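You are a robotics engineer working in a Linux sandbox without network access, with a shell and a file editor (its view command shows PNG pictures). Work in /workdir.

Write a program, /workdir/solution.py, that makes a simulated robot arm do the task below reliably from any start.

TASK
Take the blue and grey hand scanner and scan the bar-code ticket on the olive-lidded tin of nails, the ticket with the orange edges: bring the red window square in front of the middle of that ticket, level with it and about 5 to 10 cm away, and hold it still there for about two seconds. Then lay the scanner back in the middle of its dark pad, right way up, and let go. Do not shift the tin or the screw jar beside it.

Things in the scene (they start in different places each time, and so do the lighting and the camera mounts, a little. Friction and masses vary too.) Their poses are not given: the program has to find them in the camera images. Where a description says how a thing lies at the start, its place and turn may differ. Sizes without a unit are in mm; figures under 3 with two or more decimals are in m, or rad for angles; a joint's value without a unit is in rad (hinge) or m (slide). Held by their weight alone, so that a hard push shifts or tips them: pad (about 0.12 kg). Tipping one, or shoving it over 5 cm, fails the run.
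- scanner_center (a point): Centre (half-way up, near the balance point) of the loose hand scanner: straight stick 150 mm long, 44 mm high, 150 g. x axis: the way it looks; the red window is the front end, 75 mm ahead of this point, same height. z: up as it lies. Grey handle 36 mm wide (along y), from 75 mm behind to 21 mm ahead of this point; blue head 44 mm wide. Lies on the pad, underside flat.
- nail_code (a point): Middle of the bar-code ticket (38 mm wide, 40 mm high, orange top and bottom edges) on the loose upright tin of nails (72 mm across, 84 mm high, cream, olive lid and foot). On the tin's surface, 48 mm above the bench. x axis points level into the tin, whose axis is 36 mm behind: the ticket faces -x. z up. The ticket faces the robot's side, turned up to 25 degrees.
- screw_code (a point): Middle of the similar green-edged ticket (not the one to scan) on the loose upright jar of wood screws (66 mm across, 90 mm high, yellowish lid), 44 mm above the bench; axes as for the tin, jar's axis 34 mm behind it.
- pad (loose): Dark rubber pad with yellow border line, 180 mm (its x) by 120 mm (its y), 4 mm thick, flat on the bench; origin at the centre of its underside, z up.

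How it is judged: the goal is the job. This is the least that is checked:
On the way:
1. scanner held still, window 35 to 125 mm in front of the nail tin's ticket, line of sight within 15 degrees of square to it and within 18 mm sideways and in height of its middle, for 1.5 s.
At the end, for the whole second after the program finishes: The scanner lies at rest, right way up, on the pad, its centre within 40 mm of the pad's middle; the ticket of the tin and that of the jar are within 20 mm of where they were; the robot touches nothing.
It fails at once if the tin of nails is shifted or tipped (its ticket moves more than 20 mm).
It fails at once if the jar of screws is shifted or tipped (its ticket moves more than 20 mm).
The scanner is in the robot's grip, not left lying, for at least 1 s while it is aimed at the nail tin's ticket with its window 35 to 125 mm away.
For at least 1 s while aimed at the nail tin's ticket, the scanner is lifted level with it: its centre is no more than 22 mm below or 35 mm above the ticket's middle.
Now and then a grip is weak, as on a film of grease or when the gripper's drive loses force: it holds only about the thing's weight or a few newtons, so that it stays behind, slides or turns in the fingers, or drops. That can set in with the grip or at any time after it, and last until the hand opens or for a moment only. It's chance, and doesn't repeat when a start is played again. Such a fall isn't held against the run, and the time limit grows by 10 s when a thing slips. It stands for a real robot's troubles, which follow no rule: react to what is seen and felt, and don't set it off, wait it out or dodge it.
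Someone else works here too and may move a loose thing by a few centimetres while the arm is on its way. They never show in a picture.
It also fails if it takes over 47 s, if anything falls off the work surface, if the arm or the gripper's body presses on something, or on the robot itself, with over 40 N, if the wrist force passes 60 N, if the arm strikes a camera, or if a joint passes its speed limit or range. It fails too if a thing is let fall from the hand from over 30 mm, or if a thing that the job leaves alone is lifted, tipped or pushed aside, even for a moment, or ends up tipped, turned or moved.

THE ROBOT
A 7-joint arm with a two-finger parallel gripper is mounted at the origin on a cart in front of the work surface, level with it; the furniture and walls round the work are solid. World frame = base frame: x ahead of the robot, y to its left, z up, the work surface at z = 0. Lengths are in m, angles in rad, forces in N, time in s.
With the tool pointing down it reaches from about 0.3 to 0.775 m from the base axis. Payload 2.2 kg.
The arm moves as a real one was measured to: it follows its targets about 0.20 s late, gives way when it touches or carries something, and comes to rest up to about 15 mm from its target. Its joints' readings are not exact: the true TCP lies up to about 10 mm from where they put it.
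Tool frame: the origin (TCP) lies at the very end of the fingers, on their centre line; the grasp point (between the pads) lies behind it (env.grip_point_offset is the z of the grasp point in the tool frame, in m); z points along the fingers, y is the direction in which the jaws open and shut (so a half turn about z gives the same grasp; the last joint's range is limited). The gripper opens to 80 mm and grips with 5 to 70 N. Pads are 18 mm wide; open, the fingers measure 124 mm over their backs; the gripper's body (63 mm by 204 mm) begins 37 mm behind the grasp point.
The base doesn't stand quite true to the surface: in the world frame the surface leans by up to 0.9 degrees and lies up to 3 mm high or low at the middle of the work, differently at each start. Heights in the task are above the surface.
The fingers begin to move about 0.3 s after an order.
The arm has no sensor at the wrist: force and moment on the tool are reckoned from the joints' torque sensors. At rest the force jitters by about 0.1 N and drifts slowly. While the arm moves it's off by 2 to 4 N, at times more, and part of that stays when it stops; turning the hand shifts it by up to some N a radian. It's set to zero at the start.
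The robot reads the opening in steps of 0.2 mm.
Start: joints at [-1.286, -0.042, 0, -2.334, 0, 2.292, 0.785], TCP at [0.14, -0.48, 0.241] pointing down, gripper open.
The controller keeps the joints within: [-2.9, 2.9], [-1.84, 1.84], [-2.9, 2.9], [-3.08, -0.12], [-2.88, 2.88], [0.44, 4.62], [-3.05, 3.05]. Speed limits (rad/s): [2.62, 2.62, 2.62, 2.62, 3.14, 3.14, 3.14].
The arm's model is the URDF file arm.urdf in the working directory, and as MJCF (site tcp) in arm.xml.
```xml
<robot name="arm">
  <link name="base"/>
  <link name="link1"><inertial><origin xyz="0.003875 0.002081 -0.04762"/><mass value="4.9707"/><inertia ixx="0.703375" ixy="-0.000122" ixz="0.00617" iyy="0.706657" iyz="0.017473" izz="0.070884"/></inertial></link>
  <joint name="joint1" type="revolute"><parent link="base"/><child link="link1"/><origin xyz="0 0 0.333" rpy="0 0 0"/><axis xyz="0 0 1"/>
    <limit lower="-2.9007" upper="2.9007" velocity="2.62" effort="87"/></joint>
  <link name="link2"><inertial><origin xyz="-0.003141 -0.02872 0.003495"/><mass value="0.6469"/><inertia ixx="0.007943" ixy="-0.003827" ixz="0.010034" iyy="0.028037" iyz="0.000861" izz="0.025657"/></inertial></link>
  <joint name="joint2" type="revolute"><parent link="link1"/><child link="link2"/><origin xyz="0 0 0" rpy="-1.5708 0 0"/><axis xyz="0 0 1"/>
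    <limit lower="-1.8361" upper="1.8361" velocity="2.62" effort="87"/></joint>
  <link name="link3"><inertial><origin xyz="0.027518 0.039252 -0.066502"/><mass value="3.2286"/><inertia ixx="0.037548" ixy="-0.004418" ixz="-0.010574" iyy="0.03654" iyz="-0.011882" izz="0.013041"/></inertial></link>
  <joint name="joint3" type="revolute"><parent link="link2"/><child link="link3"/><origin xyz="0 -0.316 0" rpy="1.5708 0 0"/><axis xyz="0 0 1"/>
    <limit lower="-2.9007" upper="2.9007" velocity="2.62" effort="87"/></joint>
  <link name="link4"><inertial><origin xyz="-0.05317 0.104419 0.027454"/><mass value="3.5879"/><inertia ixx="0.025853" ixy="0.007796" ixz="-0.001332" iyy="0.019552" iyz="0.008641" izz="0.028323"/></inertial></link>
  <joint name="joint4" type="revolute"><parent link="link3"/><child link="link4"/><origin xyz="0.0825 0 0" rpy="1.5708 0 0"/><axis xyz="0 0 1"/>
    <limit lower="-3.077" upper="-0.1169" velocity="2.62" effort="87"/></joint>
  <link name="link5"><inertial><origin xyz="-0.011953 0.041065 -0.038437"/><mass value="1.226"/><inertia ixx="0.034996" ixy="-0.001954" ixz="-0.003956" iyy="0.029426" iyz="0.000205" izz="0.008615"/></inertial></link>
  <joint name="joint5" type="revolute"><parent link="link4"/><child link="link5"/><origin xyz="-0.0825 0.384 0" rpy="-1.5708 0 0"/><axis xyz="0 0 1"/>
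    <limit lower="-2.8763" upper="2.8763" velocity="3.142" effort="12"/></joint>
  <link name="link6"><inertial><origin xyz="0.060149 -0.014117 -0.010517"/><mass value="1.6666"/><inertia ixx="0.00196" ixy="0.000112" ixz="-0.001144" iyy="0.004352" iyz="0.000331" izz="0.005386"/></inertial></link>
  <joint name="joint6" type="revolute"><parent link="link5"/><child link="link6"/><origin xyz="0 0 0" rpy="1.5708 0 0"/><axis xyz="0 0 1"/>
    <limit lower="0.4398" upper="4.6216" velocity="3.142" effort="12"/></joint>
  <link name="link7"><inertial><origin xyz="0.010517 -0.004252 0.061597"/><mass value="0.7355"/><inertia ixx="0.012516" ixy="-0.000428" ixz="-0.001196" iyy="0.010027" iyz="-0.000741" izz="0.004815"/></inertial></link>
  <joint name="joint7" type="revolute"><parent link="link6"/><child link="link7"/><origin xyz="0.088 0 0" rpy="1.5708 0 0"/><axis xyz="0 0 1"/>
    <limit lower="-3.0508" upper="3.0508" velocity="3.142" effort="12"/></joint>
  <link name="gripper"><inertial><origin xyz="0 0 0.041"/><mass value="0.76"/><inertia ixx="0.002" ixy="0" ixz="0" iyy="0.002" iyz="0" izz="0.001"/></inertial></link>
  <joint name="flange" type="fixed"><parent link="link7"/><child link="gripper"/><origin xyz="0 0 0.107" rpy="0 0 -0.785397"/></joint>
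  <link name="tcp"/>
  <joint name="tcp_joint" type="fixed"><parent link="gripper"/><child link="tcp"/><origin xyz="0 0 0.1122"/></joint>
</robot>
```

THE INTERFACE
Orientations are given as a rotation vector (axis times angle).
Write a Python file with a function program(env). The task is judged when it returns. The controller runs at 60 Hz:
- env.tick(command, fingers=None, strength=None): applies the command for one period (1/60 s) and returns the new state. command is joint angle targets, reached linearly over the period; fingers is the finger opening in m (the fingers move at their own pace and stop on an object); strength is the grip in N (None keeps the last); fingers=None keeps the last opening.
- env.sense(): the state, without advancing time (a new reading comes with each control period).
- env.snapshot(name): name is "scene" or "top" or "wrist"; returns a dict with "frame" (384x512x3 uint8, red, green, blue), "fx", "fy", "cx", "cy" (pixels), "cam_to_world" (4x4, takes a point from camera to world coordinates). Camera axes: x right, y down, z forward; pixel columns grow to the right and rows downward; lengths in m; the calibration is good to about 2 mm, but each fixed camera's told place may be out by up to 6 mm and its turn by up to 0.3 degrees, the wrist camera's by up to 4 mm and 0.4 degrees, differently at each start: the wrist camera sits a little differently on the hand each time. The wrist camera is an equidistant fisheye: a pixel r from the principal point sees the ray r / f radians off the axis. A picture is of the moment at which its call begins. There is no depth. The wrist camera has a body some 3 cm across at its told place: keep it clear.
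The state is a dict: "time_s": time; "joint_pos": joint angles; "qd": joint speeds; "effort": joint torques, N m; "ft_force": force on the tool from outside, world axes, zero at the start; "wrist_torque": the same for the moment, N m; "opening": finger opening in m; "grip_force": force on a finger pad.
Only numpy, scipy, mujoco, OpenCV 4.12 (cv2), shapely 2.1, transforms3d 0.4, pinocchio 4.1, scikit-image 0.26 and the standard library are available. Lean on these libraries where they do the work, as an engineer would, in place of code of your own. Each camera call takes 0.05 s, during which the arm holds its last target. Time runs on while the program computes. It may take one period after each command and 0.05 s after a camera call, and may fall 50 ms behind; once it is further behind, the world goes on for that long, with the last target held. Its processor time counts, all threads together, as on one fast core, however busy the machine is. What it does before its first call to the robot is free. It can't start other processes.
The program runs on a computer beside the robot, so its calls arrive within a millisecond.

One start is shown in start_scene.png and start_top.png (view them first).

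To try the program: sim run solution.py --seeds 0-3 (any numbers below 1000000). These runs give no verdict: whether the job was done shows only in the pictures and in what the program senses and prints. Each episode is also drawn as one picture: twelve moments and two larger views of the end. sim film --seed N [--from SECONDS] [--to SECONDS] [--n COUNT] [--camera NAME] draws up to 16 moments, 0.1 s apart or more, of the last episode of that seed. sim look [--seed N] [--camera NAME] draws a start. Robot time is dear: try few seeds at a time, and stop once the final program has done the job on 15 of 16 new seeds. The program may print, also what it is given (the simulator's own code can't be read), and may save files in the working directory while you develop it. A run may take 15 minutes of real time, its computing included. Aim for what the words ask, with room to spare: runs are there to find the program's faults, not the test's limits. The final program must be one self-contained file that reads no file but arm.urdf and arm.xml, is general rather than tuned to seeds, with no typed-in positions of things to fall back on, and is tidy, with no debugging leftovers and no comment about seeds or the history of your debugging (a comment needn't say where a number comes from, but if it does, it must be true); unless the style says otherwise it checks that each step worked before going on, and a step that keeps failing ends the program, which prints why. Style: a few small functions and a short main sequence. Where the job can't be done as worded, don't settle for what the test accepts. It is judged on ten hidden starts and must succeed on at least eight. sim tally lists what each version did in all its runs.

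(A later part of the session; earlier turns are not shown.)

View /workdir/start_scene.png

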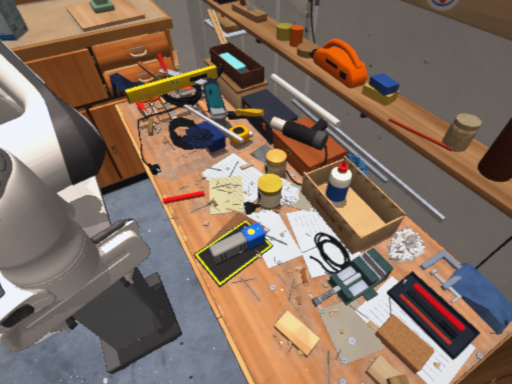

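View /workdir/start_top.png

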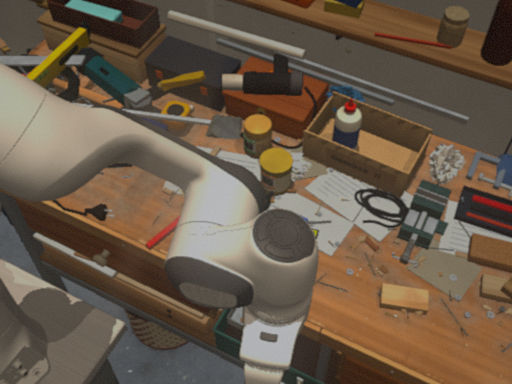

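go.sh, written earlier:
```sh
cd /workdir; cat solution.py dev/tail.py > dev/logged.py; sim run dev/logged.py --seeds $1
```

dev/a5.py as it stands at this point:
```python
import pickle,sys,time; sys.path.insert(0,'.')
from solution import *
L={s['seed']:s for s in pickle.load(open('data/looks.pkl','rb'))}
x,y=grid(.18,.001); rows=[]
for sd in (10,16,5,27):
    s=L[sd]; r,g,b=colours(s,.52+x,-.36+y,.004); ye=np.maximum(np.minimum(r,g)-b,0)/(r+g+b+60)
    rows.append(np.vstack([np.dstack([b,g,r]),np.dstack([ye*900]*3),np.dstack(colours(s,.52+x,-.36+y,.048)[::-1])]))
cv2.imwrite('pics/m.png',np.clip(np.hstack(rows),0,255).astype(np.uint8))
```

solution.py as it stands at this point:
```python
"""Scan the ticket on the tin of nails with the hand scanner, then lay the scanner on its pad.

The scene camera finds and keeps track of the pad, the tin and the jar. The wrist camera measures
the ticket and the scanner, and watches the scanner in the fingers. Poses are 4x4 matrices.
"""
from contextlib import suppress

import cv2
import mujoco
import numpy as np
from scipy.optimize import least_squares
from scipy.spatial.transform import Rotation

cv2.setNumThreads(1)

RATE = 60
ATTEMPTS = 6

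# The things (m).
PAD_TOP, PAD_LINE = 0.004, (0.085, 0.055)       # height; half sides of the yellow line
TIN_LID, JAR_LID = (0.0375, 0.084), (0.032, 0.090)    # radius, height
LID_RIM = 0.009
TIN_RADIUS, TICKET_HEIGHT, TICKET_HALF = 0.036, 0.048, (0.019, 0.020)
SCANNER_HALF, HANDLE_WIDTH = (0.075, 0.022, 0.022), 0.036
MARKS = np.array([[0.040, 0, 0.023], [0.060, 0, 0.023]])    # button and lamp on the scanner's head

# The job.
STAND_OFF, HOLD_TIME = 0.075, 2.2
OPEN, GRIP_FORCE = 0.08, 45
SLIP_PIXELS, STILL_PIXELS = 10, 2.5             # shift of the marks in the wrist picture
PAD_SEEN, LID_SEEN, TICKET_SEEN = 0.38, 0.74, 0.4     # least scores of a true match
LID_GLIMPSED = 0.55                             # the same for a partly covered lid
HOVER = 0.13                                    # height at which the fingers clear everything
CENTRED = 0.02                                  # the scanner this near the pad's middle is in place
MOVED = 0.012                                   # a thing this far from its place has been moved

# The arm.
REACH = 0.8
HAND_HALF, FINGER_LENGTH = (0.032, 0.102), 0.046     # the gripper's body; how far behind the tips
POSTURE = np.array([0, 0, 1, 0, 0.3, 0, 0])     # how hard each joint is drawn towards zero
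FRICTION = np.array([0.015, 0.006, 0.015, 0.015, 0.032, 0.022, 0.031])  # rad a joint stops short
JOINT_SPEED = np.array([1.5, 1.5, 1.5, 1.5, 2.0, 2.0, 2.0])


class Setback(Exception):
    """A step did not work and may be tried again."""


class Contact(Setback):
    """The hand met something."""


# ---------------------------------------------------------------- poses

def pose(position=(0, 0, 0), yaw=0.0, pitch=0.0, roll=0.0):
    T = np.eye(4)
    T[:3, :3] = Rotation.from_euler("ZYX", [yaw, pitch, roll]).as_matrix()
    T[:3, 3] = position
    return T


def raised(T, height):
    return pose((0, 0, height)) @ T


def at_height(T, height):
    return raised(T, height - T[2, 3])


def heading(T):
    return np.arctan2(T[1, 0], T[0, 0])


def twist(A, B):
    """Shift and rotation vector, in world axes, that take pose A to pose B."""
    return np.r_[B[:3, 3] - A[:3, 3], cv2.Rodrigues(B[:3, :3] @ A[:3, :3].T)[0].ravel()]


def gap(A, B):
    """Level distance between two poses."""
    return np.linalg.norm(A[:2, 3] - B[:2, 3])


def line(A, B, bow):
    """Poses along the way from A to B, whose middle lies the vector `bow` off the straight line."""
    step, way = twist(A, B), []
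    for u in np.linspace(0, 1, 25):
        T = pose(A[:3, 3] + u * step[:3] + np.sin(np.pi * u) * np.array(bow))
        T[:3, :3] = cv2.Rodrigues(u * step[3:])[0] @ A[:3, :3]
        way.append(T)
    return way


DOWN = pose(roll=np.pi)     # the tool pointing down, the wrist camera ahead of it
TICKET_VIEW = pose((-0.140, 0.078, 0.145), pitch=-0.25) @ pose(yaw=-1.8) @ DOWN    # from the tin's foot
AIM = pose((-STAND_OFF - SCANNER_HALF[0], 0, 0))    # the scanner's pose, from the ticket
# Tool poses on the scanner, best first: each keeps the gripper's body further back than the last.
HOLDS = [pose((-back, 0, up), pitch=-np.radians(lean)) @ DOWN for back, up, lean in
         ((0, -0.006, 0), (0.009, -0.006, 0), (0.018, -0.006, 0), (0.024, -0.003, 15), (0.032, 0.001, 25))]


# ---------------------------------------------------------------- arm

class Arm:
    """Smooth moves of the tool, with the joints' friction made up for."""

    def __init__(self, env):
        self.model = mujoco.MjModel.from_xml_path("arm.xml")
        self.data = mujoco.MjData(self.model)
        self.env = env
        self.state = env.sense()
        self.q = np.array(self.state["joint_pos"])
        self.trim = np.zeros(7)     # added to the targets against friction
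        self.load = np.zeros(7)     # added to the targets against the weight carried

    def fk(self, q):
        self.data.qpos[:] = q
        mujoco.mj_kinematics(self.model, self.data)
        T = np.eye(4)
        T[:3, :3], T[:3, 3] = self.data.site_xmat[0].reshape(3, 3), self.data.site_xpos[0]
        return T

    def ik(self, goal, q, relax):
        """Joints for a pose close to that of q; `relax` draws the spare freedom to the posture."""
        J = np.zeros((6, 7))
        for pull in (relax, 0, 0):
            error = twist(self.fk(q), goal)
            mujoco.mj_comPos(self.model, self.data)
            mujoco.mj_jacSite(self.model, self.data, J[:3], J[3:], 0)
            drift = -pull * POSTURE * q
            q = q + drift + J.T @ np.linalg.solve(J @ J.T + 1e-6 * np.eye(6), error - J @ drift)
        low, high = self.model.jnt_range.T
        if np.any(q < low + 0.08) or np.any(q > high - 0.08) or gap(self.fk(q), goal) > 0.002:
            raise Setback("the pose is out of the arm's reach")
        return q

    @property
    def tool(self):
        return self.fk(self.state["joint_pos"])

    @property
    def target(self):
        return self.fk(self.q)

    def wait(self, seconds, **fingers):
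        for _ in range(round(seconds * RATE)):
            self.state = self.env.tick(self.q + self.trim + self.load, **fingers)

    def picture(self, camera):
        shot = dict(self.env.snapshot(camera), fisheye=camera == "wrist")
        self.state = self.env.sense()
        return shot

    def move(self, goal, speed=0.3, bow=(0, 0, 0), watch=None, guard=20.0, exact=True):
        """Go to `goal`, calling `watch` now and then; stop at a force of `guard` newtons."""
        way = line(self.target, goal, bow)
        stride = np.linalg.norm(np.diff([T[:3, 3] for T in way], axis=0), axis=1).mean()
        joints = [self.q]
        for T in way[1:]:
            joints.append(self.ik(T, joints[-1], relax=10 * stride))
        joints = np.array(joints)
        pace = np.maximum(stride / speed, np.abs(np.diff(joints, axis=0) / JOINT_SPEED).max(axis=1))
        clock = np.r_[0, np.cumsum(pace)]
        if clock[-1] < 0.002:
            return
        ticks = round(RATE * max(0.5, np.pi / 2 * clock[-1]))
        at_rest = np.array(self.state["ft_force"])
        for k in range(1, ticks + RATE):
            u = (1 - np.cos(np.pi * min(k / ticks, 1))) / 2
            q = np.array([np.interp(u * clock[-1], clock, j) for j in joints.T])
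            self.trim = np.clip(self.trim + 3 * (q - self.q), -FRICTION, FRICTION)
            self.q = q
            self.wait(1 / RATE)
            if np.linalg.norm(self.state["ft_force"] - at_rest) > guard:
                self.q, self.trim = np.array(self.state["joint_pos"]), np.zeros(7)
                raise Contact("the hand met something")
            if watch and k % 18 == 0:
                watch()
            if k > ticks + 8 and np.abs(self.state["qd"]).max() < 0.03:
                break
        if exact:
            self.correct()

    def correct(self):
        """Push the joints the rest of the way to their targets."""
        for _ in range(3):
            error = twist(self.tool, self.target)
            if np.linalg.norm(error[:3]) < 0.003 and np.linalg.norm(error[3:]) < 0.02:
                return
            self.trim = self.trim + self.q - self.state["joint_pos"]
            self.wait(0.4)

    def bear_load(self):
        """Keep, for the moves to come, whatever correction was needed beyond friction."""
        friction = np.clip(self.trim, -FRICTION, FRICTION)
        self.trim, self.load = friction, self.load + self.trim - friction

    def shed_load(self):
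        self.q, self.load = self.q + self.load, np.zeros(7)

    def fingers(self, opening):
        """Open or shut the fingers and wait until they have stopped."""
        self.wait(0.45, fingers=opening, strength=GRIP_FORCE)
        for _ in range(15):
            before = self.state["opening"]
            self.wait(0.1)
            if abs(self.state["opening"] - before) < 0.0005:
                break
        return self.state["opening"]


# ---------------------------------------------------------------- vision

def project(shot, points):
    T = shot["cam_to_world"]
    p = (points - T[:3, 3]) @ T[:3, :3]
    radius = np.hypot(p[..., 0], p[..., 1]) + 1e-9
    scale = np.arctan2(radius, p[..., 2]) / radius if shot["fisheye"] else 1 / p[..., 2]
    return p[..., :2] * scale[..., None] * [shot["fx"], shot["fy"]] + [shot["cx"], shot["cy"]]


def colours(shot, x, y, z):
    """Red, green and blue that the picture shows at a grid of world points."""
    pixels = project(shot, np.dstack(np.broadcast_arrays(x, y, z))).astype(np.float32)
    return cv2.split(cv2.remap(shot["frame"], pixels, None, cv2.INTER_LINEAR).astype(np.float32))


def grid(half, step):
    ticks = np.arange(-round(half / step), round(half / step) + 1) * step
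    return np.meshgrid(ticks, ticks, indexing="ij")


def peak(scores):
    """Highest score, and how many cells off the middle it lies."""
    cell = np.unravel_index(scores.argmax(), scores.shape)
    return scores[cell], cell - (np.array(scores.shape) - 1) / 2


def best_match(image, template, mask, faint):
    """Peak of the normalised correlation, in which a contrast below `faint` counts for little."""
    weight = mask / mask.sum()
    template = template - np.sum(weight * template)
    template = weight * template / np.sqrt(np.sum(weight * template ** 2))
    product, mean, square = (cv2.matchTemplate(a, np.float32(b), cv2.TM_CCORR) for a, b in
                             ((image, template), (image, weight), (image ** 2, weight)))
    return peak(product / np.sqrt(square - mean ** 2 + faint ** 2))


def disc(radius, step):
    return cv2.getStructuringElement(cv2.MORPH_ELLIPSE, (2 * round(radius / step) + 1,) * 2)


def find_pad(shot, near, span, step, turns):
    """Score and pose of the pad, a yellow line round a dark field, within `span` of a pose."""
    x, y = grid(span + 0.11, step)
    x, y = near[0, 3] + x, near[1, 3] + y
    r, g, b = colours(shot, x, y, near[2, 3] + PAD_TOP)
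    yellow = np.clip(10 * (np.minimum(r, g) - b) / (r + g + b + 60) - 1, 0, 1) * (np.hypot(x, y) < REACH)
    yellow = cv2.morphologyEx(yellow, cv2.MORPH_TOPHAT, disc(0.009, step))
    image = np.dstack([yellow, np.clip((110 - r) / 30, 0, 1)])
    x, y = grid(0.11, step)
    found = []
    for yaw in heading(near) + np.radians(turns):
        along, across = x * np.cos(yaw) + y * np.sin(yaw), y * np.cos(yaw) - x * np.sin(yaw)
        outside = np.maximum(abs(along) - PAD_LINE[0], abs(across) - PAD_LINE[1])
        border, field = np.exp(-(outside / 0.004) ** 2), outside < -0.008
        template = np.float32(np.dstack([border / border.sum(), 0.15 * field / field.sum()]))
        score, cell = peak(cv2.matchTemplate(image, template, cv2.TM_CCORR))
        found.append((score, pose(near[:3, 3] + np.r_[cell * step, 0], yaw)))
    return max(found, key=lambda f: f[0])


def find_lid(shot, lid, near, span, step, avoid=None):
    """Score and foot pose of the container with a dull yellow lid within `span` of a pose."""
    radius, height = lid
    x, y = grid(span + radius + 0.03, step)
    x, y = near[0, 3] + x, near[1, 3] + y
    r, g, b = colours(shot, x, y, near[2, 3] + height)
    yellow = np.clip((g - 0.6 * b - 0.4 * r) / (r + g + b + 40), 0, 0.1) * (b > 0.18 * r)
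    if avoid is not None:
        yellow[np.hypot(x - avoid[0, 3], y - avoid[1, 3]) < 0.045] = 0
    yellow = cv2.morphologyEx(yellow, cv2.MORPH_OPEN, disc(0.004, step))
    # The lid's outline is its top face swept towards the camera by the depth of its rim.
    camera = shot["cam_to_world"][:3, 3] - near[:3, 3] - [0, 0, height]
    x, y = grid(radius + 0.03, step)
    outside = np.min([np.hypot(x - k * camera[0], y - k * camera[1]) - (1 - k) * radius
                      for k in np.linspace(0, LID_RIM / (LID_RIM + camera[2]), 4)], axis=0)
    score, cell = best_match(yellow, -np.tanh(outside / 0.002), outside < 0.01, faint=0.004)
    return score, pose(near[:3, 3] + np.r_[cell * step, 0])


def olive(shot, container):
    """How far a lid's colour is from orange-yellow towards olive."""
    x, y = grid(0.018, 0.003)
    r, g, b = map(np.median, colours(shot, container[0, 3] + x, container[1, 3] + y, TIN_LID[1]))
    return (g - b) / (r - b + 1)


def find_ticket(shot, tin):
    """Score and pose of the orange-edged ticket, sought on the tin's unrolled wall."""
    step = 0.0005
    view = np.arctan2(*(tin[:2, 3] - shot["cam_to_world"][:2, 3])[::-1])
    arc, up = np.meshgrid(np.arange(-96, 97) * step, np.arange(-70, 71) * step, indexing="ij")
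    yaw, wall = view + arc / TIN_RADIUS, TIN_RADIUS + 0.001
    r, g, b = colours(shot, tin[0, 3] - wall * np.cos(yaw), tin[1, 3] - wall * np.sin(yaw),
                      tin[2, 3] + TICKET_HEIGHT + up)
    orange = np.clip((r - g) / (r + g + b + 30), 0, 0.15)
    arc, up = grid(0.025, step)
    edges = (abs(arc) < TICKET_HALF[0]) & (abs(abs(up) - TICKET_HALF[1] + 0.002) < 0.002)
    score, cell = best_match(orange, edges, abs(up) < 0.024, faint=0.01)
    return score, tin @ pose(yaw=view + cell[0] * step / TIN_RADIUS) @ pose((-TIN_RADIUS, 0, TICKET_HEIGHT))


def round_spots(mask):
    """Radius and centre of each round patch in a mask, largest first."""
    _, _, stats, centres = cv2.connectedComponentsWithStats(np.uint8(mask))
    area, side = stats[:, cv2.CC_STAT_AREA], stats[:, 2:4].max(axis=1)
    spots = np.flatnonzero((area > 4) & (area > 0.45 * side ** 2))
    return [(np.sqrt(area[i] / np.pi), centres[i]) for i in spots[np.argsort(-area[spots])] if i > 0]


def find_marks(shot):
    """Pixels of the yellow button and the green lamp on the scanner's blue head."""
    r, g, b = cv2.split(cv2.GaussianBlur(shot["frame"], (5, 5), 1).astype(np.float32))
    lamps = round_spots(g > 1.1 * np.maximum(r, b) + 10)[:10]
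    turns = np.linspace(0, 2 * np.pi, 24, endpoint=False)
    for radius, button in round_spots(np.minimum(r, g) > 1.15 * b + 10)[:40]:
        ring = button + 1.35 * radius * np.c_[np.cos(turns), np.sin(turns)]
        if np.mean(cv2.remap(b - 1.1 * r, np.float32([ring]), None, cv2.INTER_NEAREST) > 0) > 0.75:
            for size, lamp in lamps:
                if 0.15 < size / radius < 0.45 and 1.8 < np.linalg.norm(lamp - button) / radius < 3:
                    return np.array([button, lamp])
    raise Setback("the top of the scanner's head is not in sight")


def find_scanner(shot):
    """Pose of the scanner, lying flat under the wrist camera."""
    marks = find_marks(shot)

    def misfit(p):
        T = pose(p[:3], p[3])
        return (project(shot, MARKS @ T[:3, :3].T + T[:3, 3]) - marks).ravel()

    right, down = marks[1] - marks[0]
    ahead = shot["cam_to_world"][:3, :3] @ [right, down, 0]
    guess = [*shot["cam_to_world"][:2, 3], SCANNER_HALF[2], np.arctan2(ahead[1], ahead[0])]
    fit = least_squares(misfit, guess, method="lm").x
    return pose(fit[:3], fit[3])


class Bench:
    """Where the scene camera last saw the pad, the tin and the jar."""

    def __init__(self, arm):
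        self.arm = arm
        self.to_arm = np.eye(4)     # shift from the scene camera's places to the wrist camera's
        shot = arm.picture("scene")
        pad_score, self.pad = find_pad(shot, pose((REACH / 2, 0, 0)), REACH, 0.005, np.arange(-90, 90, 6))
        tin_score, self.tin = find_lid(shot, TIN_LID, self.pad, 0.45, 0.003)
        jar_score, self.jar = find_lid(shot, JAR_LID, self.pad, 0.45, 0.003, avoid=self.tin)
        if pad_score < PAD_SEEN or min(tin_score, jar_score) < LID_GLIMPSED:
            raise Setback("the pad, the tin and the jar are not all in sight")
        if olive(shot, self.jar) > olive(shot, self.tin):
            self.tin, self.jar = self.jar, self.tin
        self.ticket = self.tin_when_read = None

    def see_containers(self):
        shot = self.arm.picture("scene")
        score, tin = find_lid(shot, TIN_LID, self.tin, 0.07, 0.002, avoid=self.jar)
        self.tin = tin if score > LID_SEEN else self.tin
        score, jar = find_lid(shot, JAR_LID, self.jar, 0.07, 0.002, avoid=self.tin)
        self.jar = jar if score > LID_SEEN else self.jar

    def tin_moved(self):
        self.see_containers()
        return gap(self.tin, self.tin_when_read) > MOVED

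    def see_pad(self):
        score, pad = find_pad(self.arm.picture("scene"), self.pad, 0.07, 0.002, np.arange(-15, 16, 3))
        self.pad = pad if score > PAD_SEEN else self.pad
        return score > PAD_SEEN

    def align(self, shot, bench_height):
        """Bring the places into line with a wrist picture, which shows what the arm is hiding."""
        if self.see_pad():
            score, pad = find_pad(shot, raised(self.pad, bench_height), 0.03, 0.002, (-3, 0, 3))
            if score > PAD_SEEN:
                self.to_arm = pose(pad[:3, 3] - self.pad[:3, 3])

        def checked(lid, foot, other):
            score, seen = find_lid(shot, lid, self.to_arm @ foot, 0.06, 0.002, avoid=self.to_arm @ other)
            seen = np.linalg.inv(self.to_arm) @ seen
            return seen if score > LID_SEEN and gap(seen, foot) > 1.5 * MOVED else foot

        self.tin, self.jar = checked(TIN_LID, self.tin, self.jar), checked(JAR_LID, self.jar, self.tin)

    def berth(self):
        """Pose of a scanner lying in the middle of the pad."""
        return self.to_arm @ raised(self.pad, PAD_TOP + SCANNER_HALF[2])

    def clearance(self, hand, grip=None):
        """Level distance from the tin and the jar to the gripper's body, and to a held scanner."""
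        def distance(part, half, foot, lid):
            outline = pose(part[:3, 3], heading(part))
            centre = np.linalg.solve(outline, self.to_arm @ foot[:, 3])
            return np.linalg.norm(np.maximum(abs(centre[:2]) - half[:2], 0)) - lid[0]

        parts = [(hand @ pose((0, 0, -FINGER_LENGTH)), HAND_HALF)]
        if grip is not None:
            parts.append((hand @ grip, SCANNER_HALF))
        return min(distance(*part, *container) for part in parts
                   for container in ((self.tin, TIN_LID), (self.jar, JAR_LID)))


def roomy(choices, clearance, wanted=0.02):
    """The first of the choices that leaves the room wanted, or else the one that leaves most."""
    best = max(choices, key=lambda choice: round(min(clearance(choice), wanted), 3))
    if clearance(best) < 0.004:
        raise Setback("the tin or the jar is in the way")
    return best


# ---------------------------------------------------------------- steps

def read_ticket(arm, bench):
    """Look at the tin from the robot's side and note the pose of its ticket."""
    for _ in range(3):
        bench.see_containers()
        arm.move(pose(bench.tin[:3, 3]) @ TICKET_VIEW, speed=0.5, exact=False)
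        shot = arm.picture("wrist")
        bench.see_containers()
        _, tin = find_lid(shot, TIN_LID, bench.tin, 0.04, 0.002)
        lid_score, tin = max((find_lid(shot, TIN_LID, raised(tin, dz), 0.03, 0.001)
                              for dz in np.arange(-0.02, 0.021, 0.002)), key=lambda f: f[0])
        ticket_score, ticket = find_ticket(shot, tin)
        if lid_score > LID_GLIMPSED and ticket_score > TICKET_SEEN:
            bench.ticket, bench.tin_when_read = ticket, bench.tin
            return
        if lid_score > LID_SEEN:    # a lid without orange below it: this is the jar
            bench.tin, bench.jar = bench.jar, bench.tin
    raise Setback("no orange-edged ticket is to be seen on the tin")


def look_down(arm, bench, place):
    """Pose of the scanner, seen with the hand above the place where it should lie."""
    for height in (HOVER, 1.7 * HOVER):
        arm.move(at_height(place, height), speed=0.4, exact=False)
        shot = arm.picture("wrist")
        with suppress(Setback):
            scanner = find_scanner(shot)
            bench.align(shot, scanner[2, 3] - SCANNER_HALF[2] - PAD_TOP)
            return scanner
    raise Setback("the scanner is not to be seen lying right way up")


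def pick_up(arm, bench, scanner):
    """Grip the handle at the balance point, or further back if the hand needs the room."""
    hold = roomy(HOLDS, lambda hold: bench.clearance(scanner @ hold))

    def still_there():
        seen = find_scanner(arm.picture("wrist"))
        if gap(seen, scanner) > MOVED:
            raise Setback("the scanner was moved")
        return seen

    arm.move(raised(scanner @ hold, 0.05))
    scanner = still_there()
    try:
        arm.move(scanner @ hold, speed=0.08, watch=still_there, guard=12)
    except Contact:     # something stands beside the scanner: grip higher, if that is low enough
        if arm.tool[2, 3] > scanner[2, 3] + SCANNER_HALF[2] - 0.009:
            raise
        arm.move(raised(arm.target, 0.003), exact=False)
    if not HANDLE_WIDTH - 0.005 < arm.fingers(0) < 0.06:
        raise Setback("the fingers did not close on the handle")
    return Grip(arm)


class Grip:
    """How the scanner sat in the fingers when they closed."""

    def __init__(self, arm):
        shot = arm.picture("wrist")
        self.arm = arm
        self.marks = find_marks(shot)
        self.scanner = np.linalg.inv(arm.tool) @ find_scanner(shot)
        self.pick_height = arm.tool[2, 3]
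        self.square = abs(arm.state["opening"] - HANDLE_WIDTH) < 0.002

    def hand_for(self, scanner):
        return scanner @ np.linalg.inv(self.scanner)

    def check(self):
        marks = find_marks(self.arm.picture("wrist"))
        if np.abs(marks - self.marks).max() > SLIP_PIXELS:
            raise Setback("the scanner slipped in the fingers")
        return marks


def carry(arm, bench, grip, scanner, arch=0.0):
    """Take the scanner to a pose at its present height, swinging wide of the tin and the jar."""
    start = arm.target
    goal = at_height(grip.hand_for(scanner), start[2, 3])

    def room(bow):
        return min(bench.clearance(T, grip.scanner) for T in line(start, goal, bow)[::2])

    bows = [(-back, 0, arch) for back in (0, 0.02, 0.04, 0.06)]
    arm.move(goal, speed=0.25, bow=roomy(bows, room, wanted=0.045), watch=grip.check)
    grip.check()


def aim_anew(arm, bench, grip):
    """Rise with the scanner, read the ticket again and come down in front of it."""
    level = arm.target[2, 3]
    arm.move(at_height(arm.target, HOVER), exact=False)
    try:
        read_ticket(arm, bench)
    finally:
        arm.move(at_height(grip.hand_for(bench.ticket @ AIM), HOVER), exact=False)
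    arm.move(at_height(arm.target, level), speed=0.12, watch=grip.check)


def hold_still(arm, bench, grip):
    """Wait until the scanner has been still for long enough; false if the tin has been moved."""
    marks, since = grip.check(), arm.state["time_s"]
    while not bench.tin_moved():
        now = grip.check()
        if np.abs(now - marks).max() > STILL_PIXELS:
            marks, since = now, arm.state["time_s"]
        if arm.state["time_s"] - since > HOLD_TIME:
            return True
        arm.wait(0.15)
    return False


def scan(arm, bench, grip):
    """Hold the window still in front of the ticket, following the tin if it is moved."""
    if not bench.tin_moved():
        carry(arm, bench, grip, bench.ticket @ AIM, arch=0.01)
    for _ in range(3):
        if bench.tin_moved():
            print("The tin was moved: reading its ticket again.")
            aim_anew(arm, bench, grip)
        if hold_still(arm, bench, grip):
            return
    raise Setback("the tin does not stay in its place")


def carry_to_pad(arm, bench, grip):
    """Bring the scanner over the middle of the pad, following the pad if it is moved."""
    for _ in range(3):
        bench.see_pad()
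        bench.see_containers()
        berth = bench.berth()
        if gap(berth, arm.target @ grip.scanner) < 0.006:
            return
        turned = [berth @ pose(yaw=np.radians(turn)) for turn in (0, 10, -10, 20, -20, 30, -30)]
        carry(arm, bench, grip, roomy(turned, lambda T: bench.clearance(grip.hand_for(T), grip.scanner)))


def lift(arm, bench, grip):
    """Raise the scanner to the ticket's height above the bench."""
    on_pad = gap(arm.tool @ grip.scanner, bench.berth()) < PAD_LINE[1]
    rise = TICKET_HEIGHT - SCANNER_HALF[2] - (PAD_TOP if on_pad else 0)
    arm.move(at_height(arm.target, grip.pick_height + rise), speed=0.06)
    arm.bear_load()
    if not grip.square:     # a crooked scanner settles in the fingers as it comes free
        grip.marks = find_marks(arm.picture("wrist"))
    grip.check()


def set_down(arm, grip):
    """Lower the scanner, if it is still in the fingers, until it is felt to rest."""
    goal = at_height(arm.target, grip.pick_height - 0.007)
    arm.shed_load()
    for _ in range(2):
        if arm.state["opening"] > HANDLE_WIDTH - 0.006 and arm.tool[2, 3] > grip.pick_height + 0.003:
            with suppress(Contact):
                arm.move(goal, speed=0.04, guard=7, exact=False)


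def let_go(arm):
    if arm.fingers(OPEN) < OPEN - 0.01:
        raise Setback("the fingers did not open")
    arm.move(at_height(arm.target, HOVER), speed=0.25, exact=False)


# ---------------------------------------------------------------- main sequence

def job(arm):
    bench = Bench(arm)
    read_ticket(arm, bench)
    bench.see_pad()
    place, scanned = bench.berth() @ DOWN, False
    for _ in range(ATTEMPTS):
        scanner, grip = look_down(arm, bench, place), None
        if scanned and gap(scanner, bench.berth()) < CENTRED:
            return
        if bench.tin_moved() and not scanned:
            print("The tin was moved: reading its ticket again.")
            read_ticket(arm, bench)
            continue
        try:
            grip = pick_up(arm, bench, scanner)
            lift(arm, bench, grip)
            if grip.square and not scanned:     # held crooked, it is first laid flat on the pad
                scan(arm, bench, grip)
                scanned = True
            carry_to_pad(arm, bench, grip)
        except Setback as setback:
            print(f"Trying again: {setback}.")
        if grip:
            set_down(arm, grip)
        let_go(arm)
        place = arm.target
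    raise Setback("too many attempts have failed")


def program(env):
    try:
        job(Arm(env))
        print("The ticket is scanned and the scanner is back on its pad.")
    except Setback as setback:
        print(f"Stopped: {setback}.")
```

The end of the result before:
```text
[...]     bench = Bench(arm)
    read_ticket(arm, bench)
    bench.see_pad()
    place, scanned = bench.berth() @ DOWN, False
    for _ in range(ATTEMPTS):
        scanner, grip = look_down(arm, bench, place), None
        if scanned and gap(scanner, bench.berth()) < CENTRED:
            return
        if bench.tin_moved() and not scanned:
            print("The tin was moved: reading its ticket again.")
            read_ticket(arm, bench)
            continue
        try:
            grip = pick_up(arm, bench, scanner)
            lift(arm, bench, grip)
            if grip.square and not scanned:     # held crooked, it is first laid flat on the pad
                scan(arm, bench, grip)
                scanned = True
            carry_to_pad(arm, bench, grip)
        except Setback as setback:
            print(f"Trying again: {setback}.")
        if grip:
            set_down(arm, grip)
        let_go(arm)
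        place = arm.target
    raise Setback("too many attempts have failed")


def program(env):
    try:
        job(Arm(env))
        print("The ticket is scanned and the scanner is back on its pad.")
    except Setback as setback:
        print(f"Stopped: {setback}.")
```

```bash
cd /workdir; python3 - <<'E'
s=open('solution.py').read()
def rep(a,b):
    global s
    assert a in s,a
    s=s.replace(a,b)
a=s.index("# The things (m)."); b=s.index("class Setback")
s=s[:a]+'''# The things (m).
PAD_TOP, PAD_LINE = 0.004, (0.085, 0.055)           # height; half sides of the yellow line
TIN_LID, JAR_LID = (0.0375, 0.084), (0.032, 0.090)  # radius, height
LID_RIM = 0.009                                     # depth of the rim that counts as lid
TIN_RADIUS, TICKET_HEIGHT, TICKET_HALF = 0.036, 0.048, (0.019, 0.020)
SCANNER_HALF, HANDLE_WIDTH = (0.075, 0.022, 0.022), 0.036
MARKS = np.array([[0.040, 0, 0.023], [0.060, 0, 0.023]])    # button and lamp on the scanner's head

# The job.
STAND_OFF, HOLD_TIME = 0.075, 2.2
OPEN, GRIP_FORCE = 0.08, 45
HOVER = 0.13                                        # height at which the fingers clear the things
CENTRED = 0.02                                      # this near the pad's middle the scanner is in place
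MOVED = 0.012                                       # a thing this far from its place has been moved
SLIP_PIXELS, STILL_PIXELS = 10, 2.5                 # shift of the marks in the wrist picture
PAD_SEEN, LID_SEEN, TICKET_SEEN = 0.38, 0.74, 0.4   # least scores of a true match
LID_GLIMPSED = 0.55                                 # the same for a partly covered lid

# The arm.
REACH = 0.8
HAND_HALF, FINGER_LENGTH = (0.032, 0.102), 0.046    # the gripper's body; how far behind the tips
POSTURE = np.array([0, 0, 1, 0, 0.3, 0, 0])         # how hard each joint is drawn towards zero
FRICTION = np.array([0.015, 0.006, 0.015, 0.015, 0.032, 0.022, 0.031])      # rad a joint stops short
JOINT_SPEED = np.array([1.5, 1.5, 1.5, 1.5, 2.0, 2.0, 2.0])


'''+s[b:]
def cut(start,end):
    global s
    a=s.index(start); b=s.index(end,a); t=s[a:b]; s=s[:a]+s[b:]; return t
lift=cut("def lift(","def set_down"); grip=cut("class Grip:","def carry(")
rep("def carry(",lift+"def carry(")
rep("class Bench:","# ---------------------------------------------------------------- where things are\n\nclass Bench:")
rep("def roomy(",grip+"def roomy(")
rep('''    def shed_load(self):
''','''    def shed_load(self):
        """Fold the load's correction into the targets, so that the next move takes it away."""
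''')
rep("    raise Setback(\"the top of the scanner's head is not in sight\")","    raise Setback(\"the top of the scanner's head is not in sight\")")
rep("    yellow = np.clip((g - 0.6 * b - 0.4 * r) / (r + g + b + 40), 0, 0.1) * (b > 0.18 * r)\n","    yellow = np.clip((g - 0.6 * b - 0.4 * r) / (r + g + b + 40), 0, 0.1)\n    yellow[b <= 0.18 * r] = 0       # too vivid for a lid\n")
open('solution.py','w').write(s)
import sys,pickle; sys.path.insert(0,'.')
from solution import *
for sh in pickle.load(open('data/looks.pkl','rb')):
    class A:
        def picture(self,c): return sh
    t=Bench(A()).tin[:2,3]
    if t[0]>.638 and -.28<t[1]<-.215: print(sh['seed'],t.round(3))
E
```

```text
43 [ 0.647 -0.23 ]
60 [ 0.65  -0.254]
117 [ 0.643 -0.225]
```

```bash
cd /workdir; sh dev/go.sh 43,60 > dev/o.txt; grep -v "False\|force max" dev/o.txt; python3 dev/v6.py $(grep "  log " dev/o.txt | awk '{print $2}')
```

View /workdir/pics/m.png

```text
seed 43: ran (22.46 s, 0.54 s of it while the program computed)
  peaks (forces smoothed over 0.04 s; joint_speed as a share of its limit): {'wrist_N': 4.34, 'joint_speed': 0.65}
     0.36- 2.66 read_ticket None [ 627.  -243.3   52.    13.4]
     2.71- 4.64 look_down [ 450.8 -343.2   32.7  -13.5] ('to_arm', array([  4. , -20. ,   6.7,   0. ]), 'off pad', array([-8.3,  0.5,  0. , -4.5]))
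     4.69- 9.14 pick_up (array([-3. , -0.9, -5.5, -0.2]), 0.035717) ('clear', 113)
     9.14-10.41 lift None 
    10.41-15.14 scan None (array([-151.9,    1.5,    1. ,    0.1]), 'rise', 22, 30, 22)
    15.19-17.23 carry_to_pad None ('', 'rise', 21, 35, 22)
    17.23-18.81 set_down None (np.float64(0.2701013942404684), array([-4.541,  1.275,  4.016]))
    20.98-21.07 look_down [ 462.5 -349.    32.6   -9.7] ('to_arm', array([  4. , -20. ,   6.6,   0. ]), 'off pad', array([ 4.1, -3.4,  0. , -0.7]))
    The ticket is scanned and the scanner is back on its pad.
    ('find_lid', True, (0.0375, 0.084)) best 0.96
    ('find_ticket', True, 0) best 0.56
    ('find_pad', True, 0) best 0.61
    ('find_lid', True, (0.032, 0.09)) best 0.04
    log 269685
seed 60: ran (22.17 s, 0.53 s of it while the program computed)
  peaks (forces smoothed over 0.04 s; joint_speed as a share of its limit): {'wrist_N': 4.91, 'joint_speed': 0.64}
     0.36- 2.56 read_ticket None [ 621.6 -273.5   52.    22. ]
     2.61- 4.69 look_down [ 434.4 -386.4   27.9    3.3] ('to_arm', array([ 6. , -8. ,  1.9,  0. ]), 'off pad', array([6.6, 3.2, 0. , 0.3]))
     4.74- 9.26 pick_up (array([-2. ,  1.1, -5.6,  1. ]), 0.035717) ('clear', 154)
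     9.26-10.54 lift None 
    10.54-14.86 scan None (array([-150.9,   -1.8,   -2.7,    0.9]), 'rise', 22, 36, 22)
    14.91-16.93 carry_to_pad None ('', 'rise', 22, 27, 23)
    16.93-18.49 set_down None (np.float64(0.2641127976615171), array([-0.877,  8.253,  4.774]))
    20.69-20.79 look_down [ 431.1 -394.5   27.6    2.4] ('to_arm', array([ 4. , -8. ,  1.6,  0. ]), 'off pad', array([ 4.9, -4.8,  0. , -0.6]))
    The ticket is scanned and the scanner is back on its pad.
    ('find_lid', True, (0.0375, 0.084)) best 0.97
    ('find_ticket', True, 0) best 0.45
    ('find_pad', True, 0) best 0.63
    ('find_lid', True, (0.032, 0.09)) best 0.0
    log 261964
2 run
```

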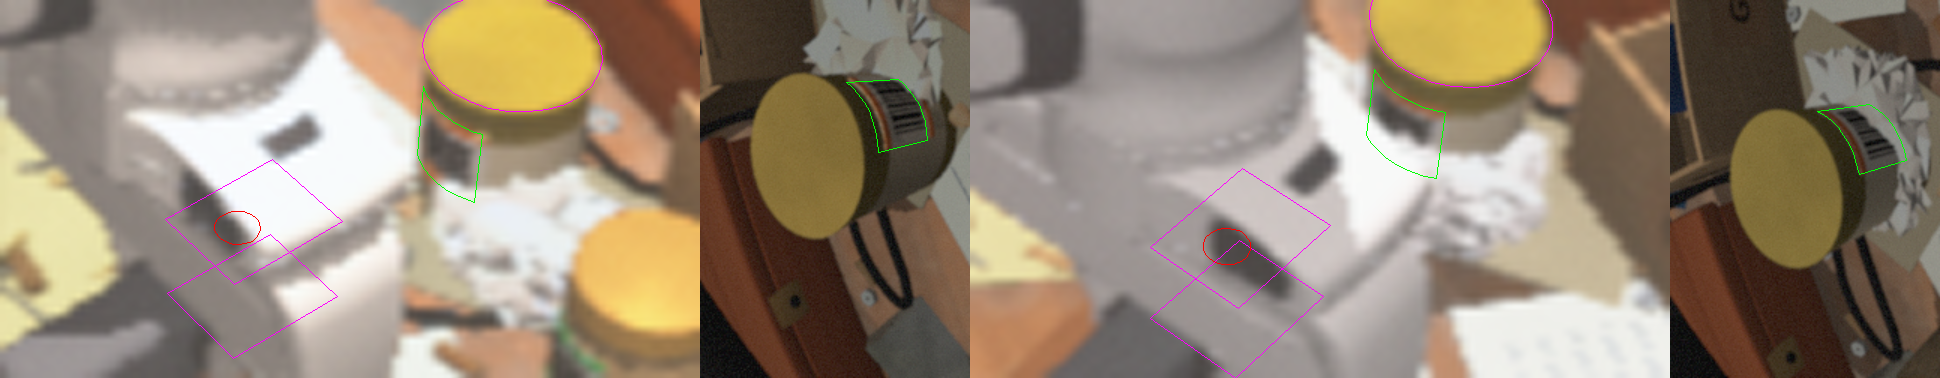

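```bash
cd /workdir; cat > dev/a13.py <<'E'
import pickle,sys,glob; sys.path.insert(0,'.')
from solution import *
ims=[]
def unroll(shot,tin):
    step=.0005; view=np.arctan2(*(tin[:2,3]-shot["cam_to_world"][:2,3])[::-1])
    arc,up=np.meshgrid(np.arange(-96,97)*step,np.arange(-70,71)*step,indexing="ij"); yaw,wall=view+arc/.036,.037
    r,g,b=colours(shot,tin[0,3]-wall*np.cos(yaw),tin[1,3]-wall*np.sin(yaw),tin[2,3]+.048+up)
    o=np.clip((r-g)/(r+g+b+30),0,.15); arc,up=grid(.025,step)
    both=(abs(arc)<.019)&(abs(abs(up)-.018)<.002)
    a=best_match(o,both,abs(up)<.024,.01); t=best_match(o,both&(up>0),(up>.008),.01)
    return np.dstack([b,g,r]),o,[(round(float(s),2),round(float(np.degrees(view+c[0]*step/.036)),1),c[1]*.5) for s,c in (a,t)]
def lid(w,near):
    _,tin=find_lid(w,TIN_LID,near,.04,.002); return max((find_lid(w,TIN_LID,raised(tin,dz),.03,.001) for dz in np.arange(-.02,.021,.002)),key=lambda f:f[0])
for f in sorted(glob.glob('data/r_*.pkl')):
    log,shots,ev,sc=pickle.load(open(f,'rb')); w=dict([s for s in shots if s[0]=='wrist'][0][2],fisheye=True)
    class A:
        def picture(self,c): return dict(shots[0][2],fisheye=False)
    B=Bench(A()); s,tin=lid(w,B.tin); im,o,r=unroll(w,tin); s2,jar=lid(w,B.jar)
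    print(f[7:13],r,'jar',round(float(s2),2),[x[0] for x in unroll(w,jar)[2]] if s2>.6 else '')
    ims.append(np.vstack([np.clip(im*1.8,0,255).transpose(1,0,2)[::-1],np.dstack([o.T[::-1]*1700]*3)]))
ims+=[ims[0]*0]*(-len(ims)%7); cv2.imwrite('pics/m.png',np.vstack([np.hstack(ims[i:i+7]) for i in range(0,len(ims),7)]).astype(np.uint8))
E
python3 dev/a13.py
```

View /workdir/pics/m.png

```text
236055 [(0.8, -12.4, np.float64(-2.5)), (0.8, -13.2, np.float64(-3.0))] jar 0.09 
239944 [(0.7, 17.6, np.float64(-6.0)), (0.78, 16.8, np.float64(-5.5))] jar 0.6 [0.14, 0.23]
241426 [(0.79, 4.1, np.float64(-1.5)), (0.77, 4.1, np.float64(-1.5))] jar 0.16 
250081 [(0.78, 5.8, np.float64(-4.0)), (0.78, 6.6, np.float64(-3.5))] jar 0.88 [0.2, 0.27]
251071 [(0.77, -18.0, np.float64(-3.5)), (0.79, -16.4, np.float64(-3.0))] jar 0.25 
251231 [(0.83, -14.8, np.float64(1.5)), (0.82, -14.8, np.float64(1.5))] jar 0.0 
252268 [(0.79, 3.5, np.float64(-2.0)), (0.75, 1.9, np.float64(-2.0))] jar 0.87 [0.2, 0.29]
252796 [(0.86, -8.5, np.float64(1.0)), (0.85, -8.5, np.float64(1.0))] jar 0.0 
253914 [(0.83, 9.3, np.float64(0.5)), (0.83, 9.3, np.float64(0.5))] jar 0.45 
255706 [(0.65, -7.7, np.float64(-6.5)), (0.79, -5.3, np.float64(-5.5))] jar 0.88 [0.21, 0.33]
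256406 [(0.72, -12.9, np.float64(4.0)), (0.85, -12.9, np.float64(2.5))] jar 0.0 
260485 [(0.83, -18.4, np.float64(6.0)), (0.82, -18.4, np.float64(6.0))] jar 0.0 
261964 [(0.47, 22.0, np.float64(-1.0)), (0.81, 21.2, np.float64(-1.0))] jar 0.44 
264616 [(0.73, -8.3, np.float64(-4.0)), (0.77, -7.6, np.float64(-3.5))] jar 0.21 
265507 [(0.84, 1.9, np.float64(-1.5)), (0.84, 1.1, np.float64(-1.0))] jar 0.14 
267847 [(0.67, -13.2, np.float64(4.5)), (0.84, -14.0, np.float64(3.5))] jar 0.0 
269685 [(0.56, 13.4, np.float64(-5.5)), (0.78, 14.2, np.float64(-5.0))] jar 0.28 
270940 [(0.76, -20.1, np.float64(3.0)), (0.82, -20.1, np.float64(2.5))] jar 0.53 
278457 [(0.8, -8.1, np.float64(0.0)), (0.82, -9.7, np.float64(-0.5))] jar 0.4
```

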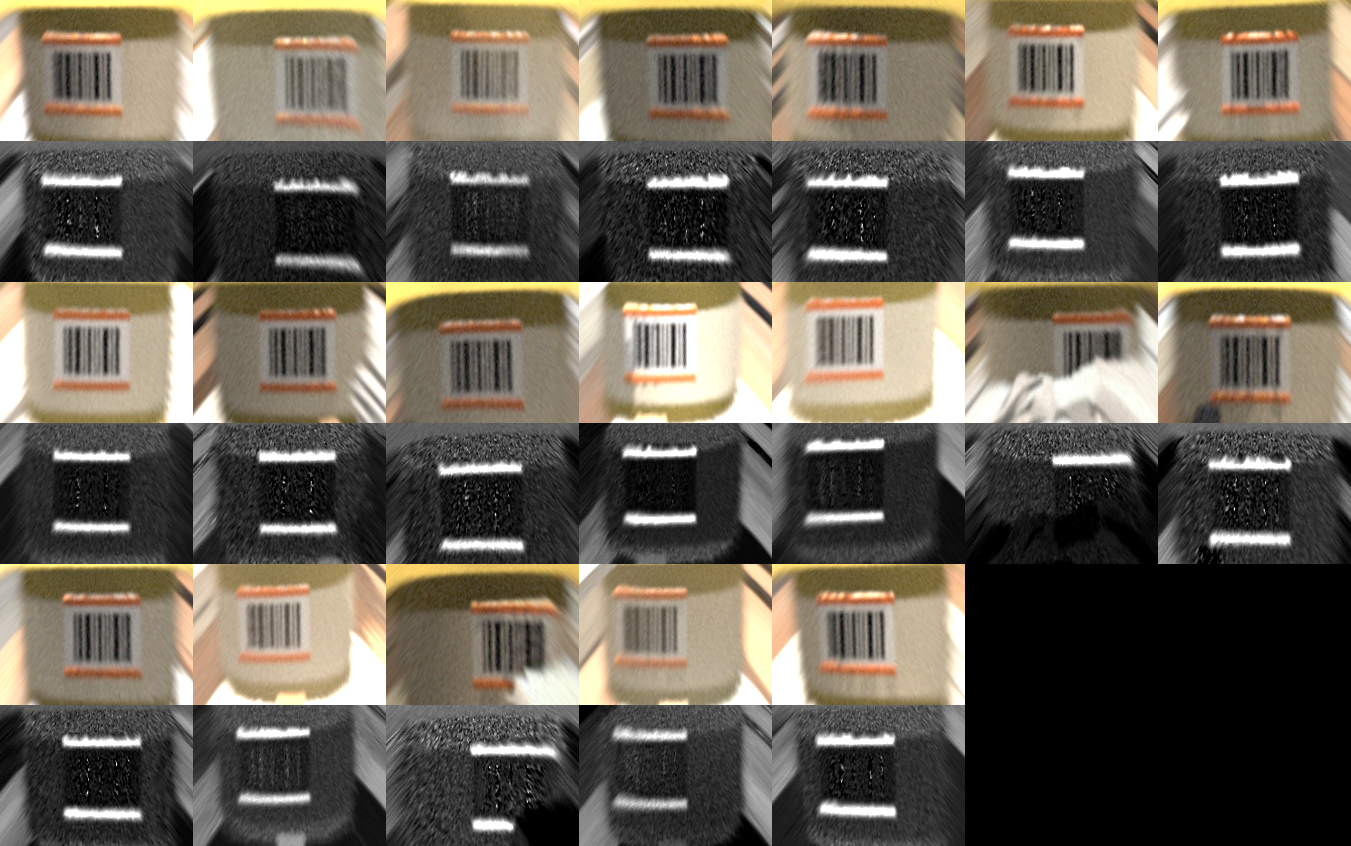

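```bash
cd /workdir; python3 - <<'E'
s=open('solution.py').read()
def rep(a,b):
    global s
    assert a in s,a
    s=s.replace(a,b)
rep('''    edges = (abs(arc) < TICKET_HALF[0]) & (abs(abs(up) - TICKET_HALF[1] + 0.002) < 0.002)
    score, cell = best_match(orange, edges, abs(up) < 0.024, faint=0.01)''','''    edge = (abs(arc) < TICKET_HALF[0]) & (abs(up - TICKET_HALF[1] + 0.002) < 0.002)
    score, cell = best_match(orange, edge, up > 0.008, faint=0.01)''')
rep('of the orange-edged ticket, sought on the tin\'s unrolled wall.','of the ticket, found by its orange top edge on the tin\'s unrolled wall.')
rep("0.38, 0.74, 0.4 ","0.38, 0.74, 0.5 ")
open('solution.py','w').write(s)
E
sim run solution.py --seeds 5000-5007
```

```text
seed 5000: ran (23.11 s, 0.51 s of it while the program computed)
  peaks (forces smoothed over 0.04 s; joint_speed as a share of its limit): {'wrist_N': 5.61, 'joint_speed': 0.63}
  printed:
    The ticket is scanned and the scanner is back on its pad.
seed 5001: ran (22.5 s, 0.48 s of it while the program computed)
  peaks (forces smoothed over 0.04 s; joint_speed as a share of its limit): {'wrist_N': 4.51, 'joint_speed': 0.62}
  printed:
    The ticket is scanned and the scanner is back on its pad.
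seed 5002: ran (25.09 s, 0.47 s of it while the program computed)
  peaks (forces smoothed over 0.04 s; joint_speed as a share of its limit): {'wrist_N': 4.77, 'joint_speed': 0.66}
  printed:
    The ticket is scanned and the scanner is back on its pad.
seed 5003: ran (24.37 s, 0.48 s of it while the program computed)
  peaks (forces smoothed over 0.04 s; joint_speed as a share of its limit): {'wrist_N': 3.71, 'joint_speed': 0.62}
  printed:
    The ticket is scanned and the scanner is back on its pad.
seed 5004: ran (22.87 s, 0.51 s of it while the program computed)
  peaks (forces smoothed over 0.04 s; joint_speed as a share of its limit): {'wrist_N': 3.57, 'joint_speed': 0.62}
  printed:
    The ticket is scanned and the scanner is back on its pad.
seed 5005: ran (40.9 s, 0.5 s of it while the program computed)
  peaks (forces smoothed over 0.04 s; joint_speed as a share of its limit): {'wrist_N': 5.9, 'joint_speed': 0.63}
  printed:
    Trying again: the scanner slipped in the fingers.
    Trying again: the scanner slipped in the fingers.
    The ticket is scanned and the scanner is back on its pad.
seed 5006: ran (24.79 s, 0.51 s of it while the program computed)
  peaks (forces smoothed over 0.04 s; joint_speed as a share of its limit): {'wrist_N': 5.29, 'joint_speed': 0.67}
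  printed:
    The ticket is scanned and the scanner is back on its pad.
seed 5007: ran (21.82 s, 0.46 s of it while the program computed)
  peaks (forces smoothed over 0.04 s; joint_speed as a share of its limit): {'wrist_N': 5.9, 'joint_speed': 0.63}
  printed:
    The ticket is scanned and the scanner is back on its pad.
seed 5000 drawn, picture: /workdir/pics/film_47_5000.png
seed 5001 drawn, picture: /workdir/pics/film_47_5001.png
seed 5002 drawn, picture: /workdir/pics/film_47_5002.png
seed 5003 drawn, picture: /workdir/pics/film_47_5003.png
seed 5004 drawn, picture: /workdir/pics/film_47_5004.png
seed 5005 drawn, picture: /workdir/pics/film_47_5005.png
seed 5006 drawn, picture: /workdir/pics/film_47_5006.png
seed 5007 drawn, picture: /workdir/pics/film_47_5007.png
8 run
```

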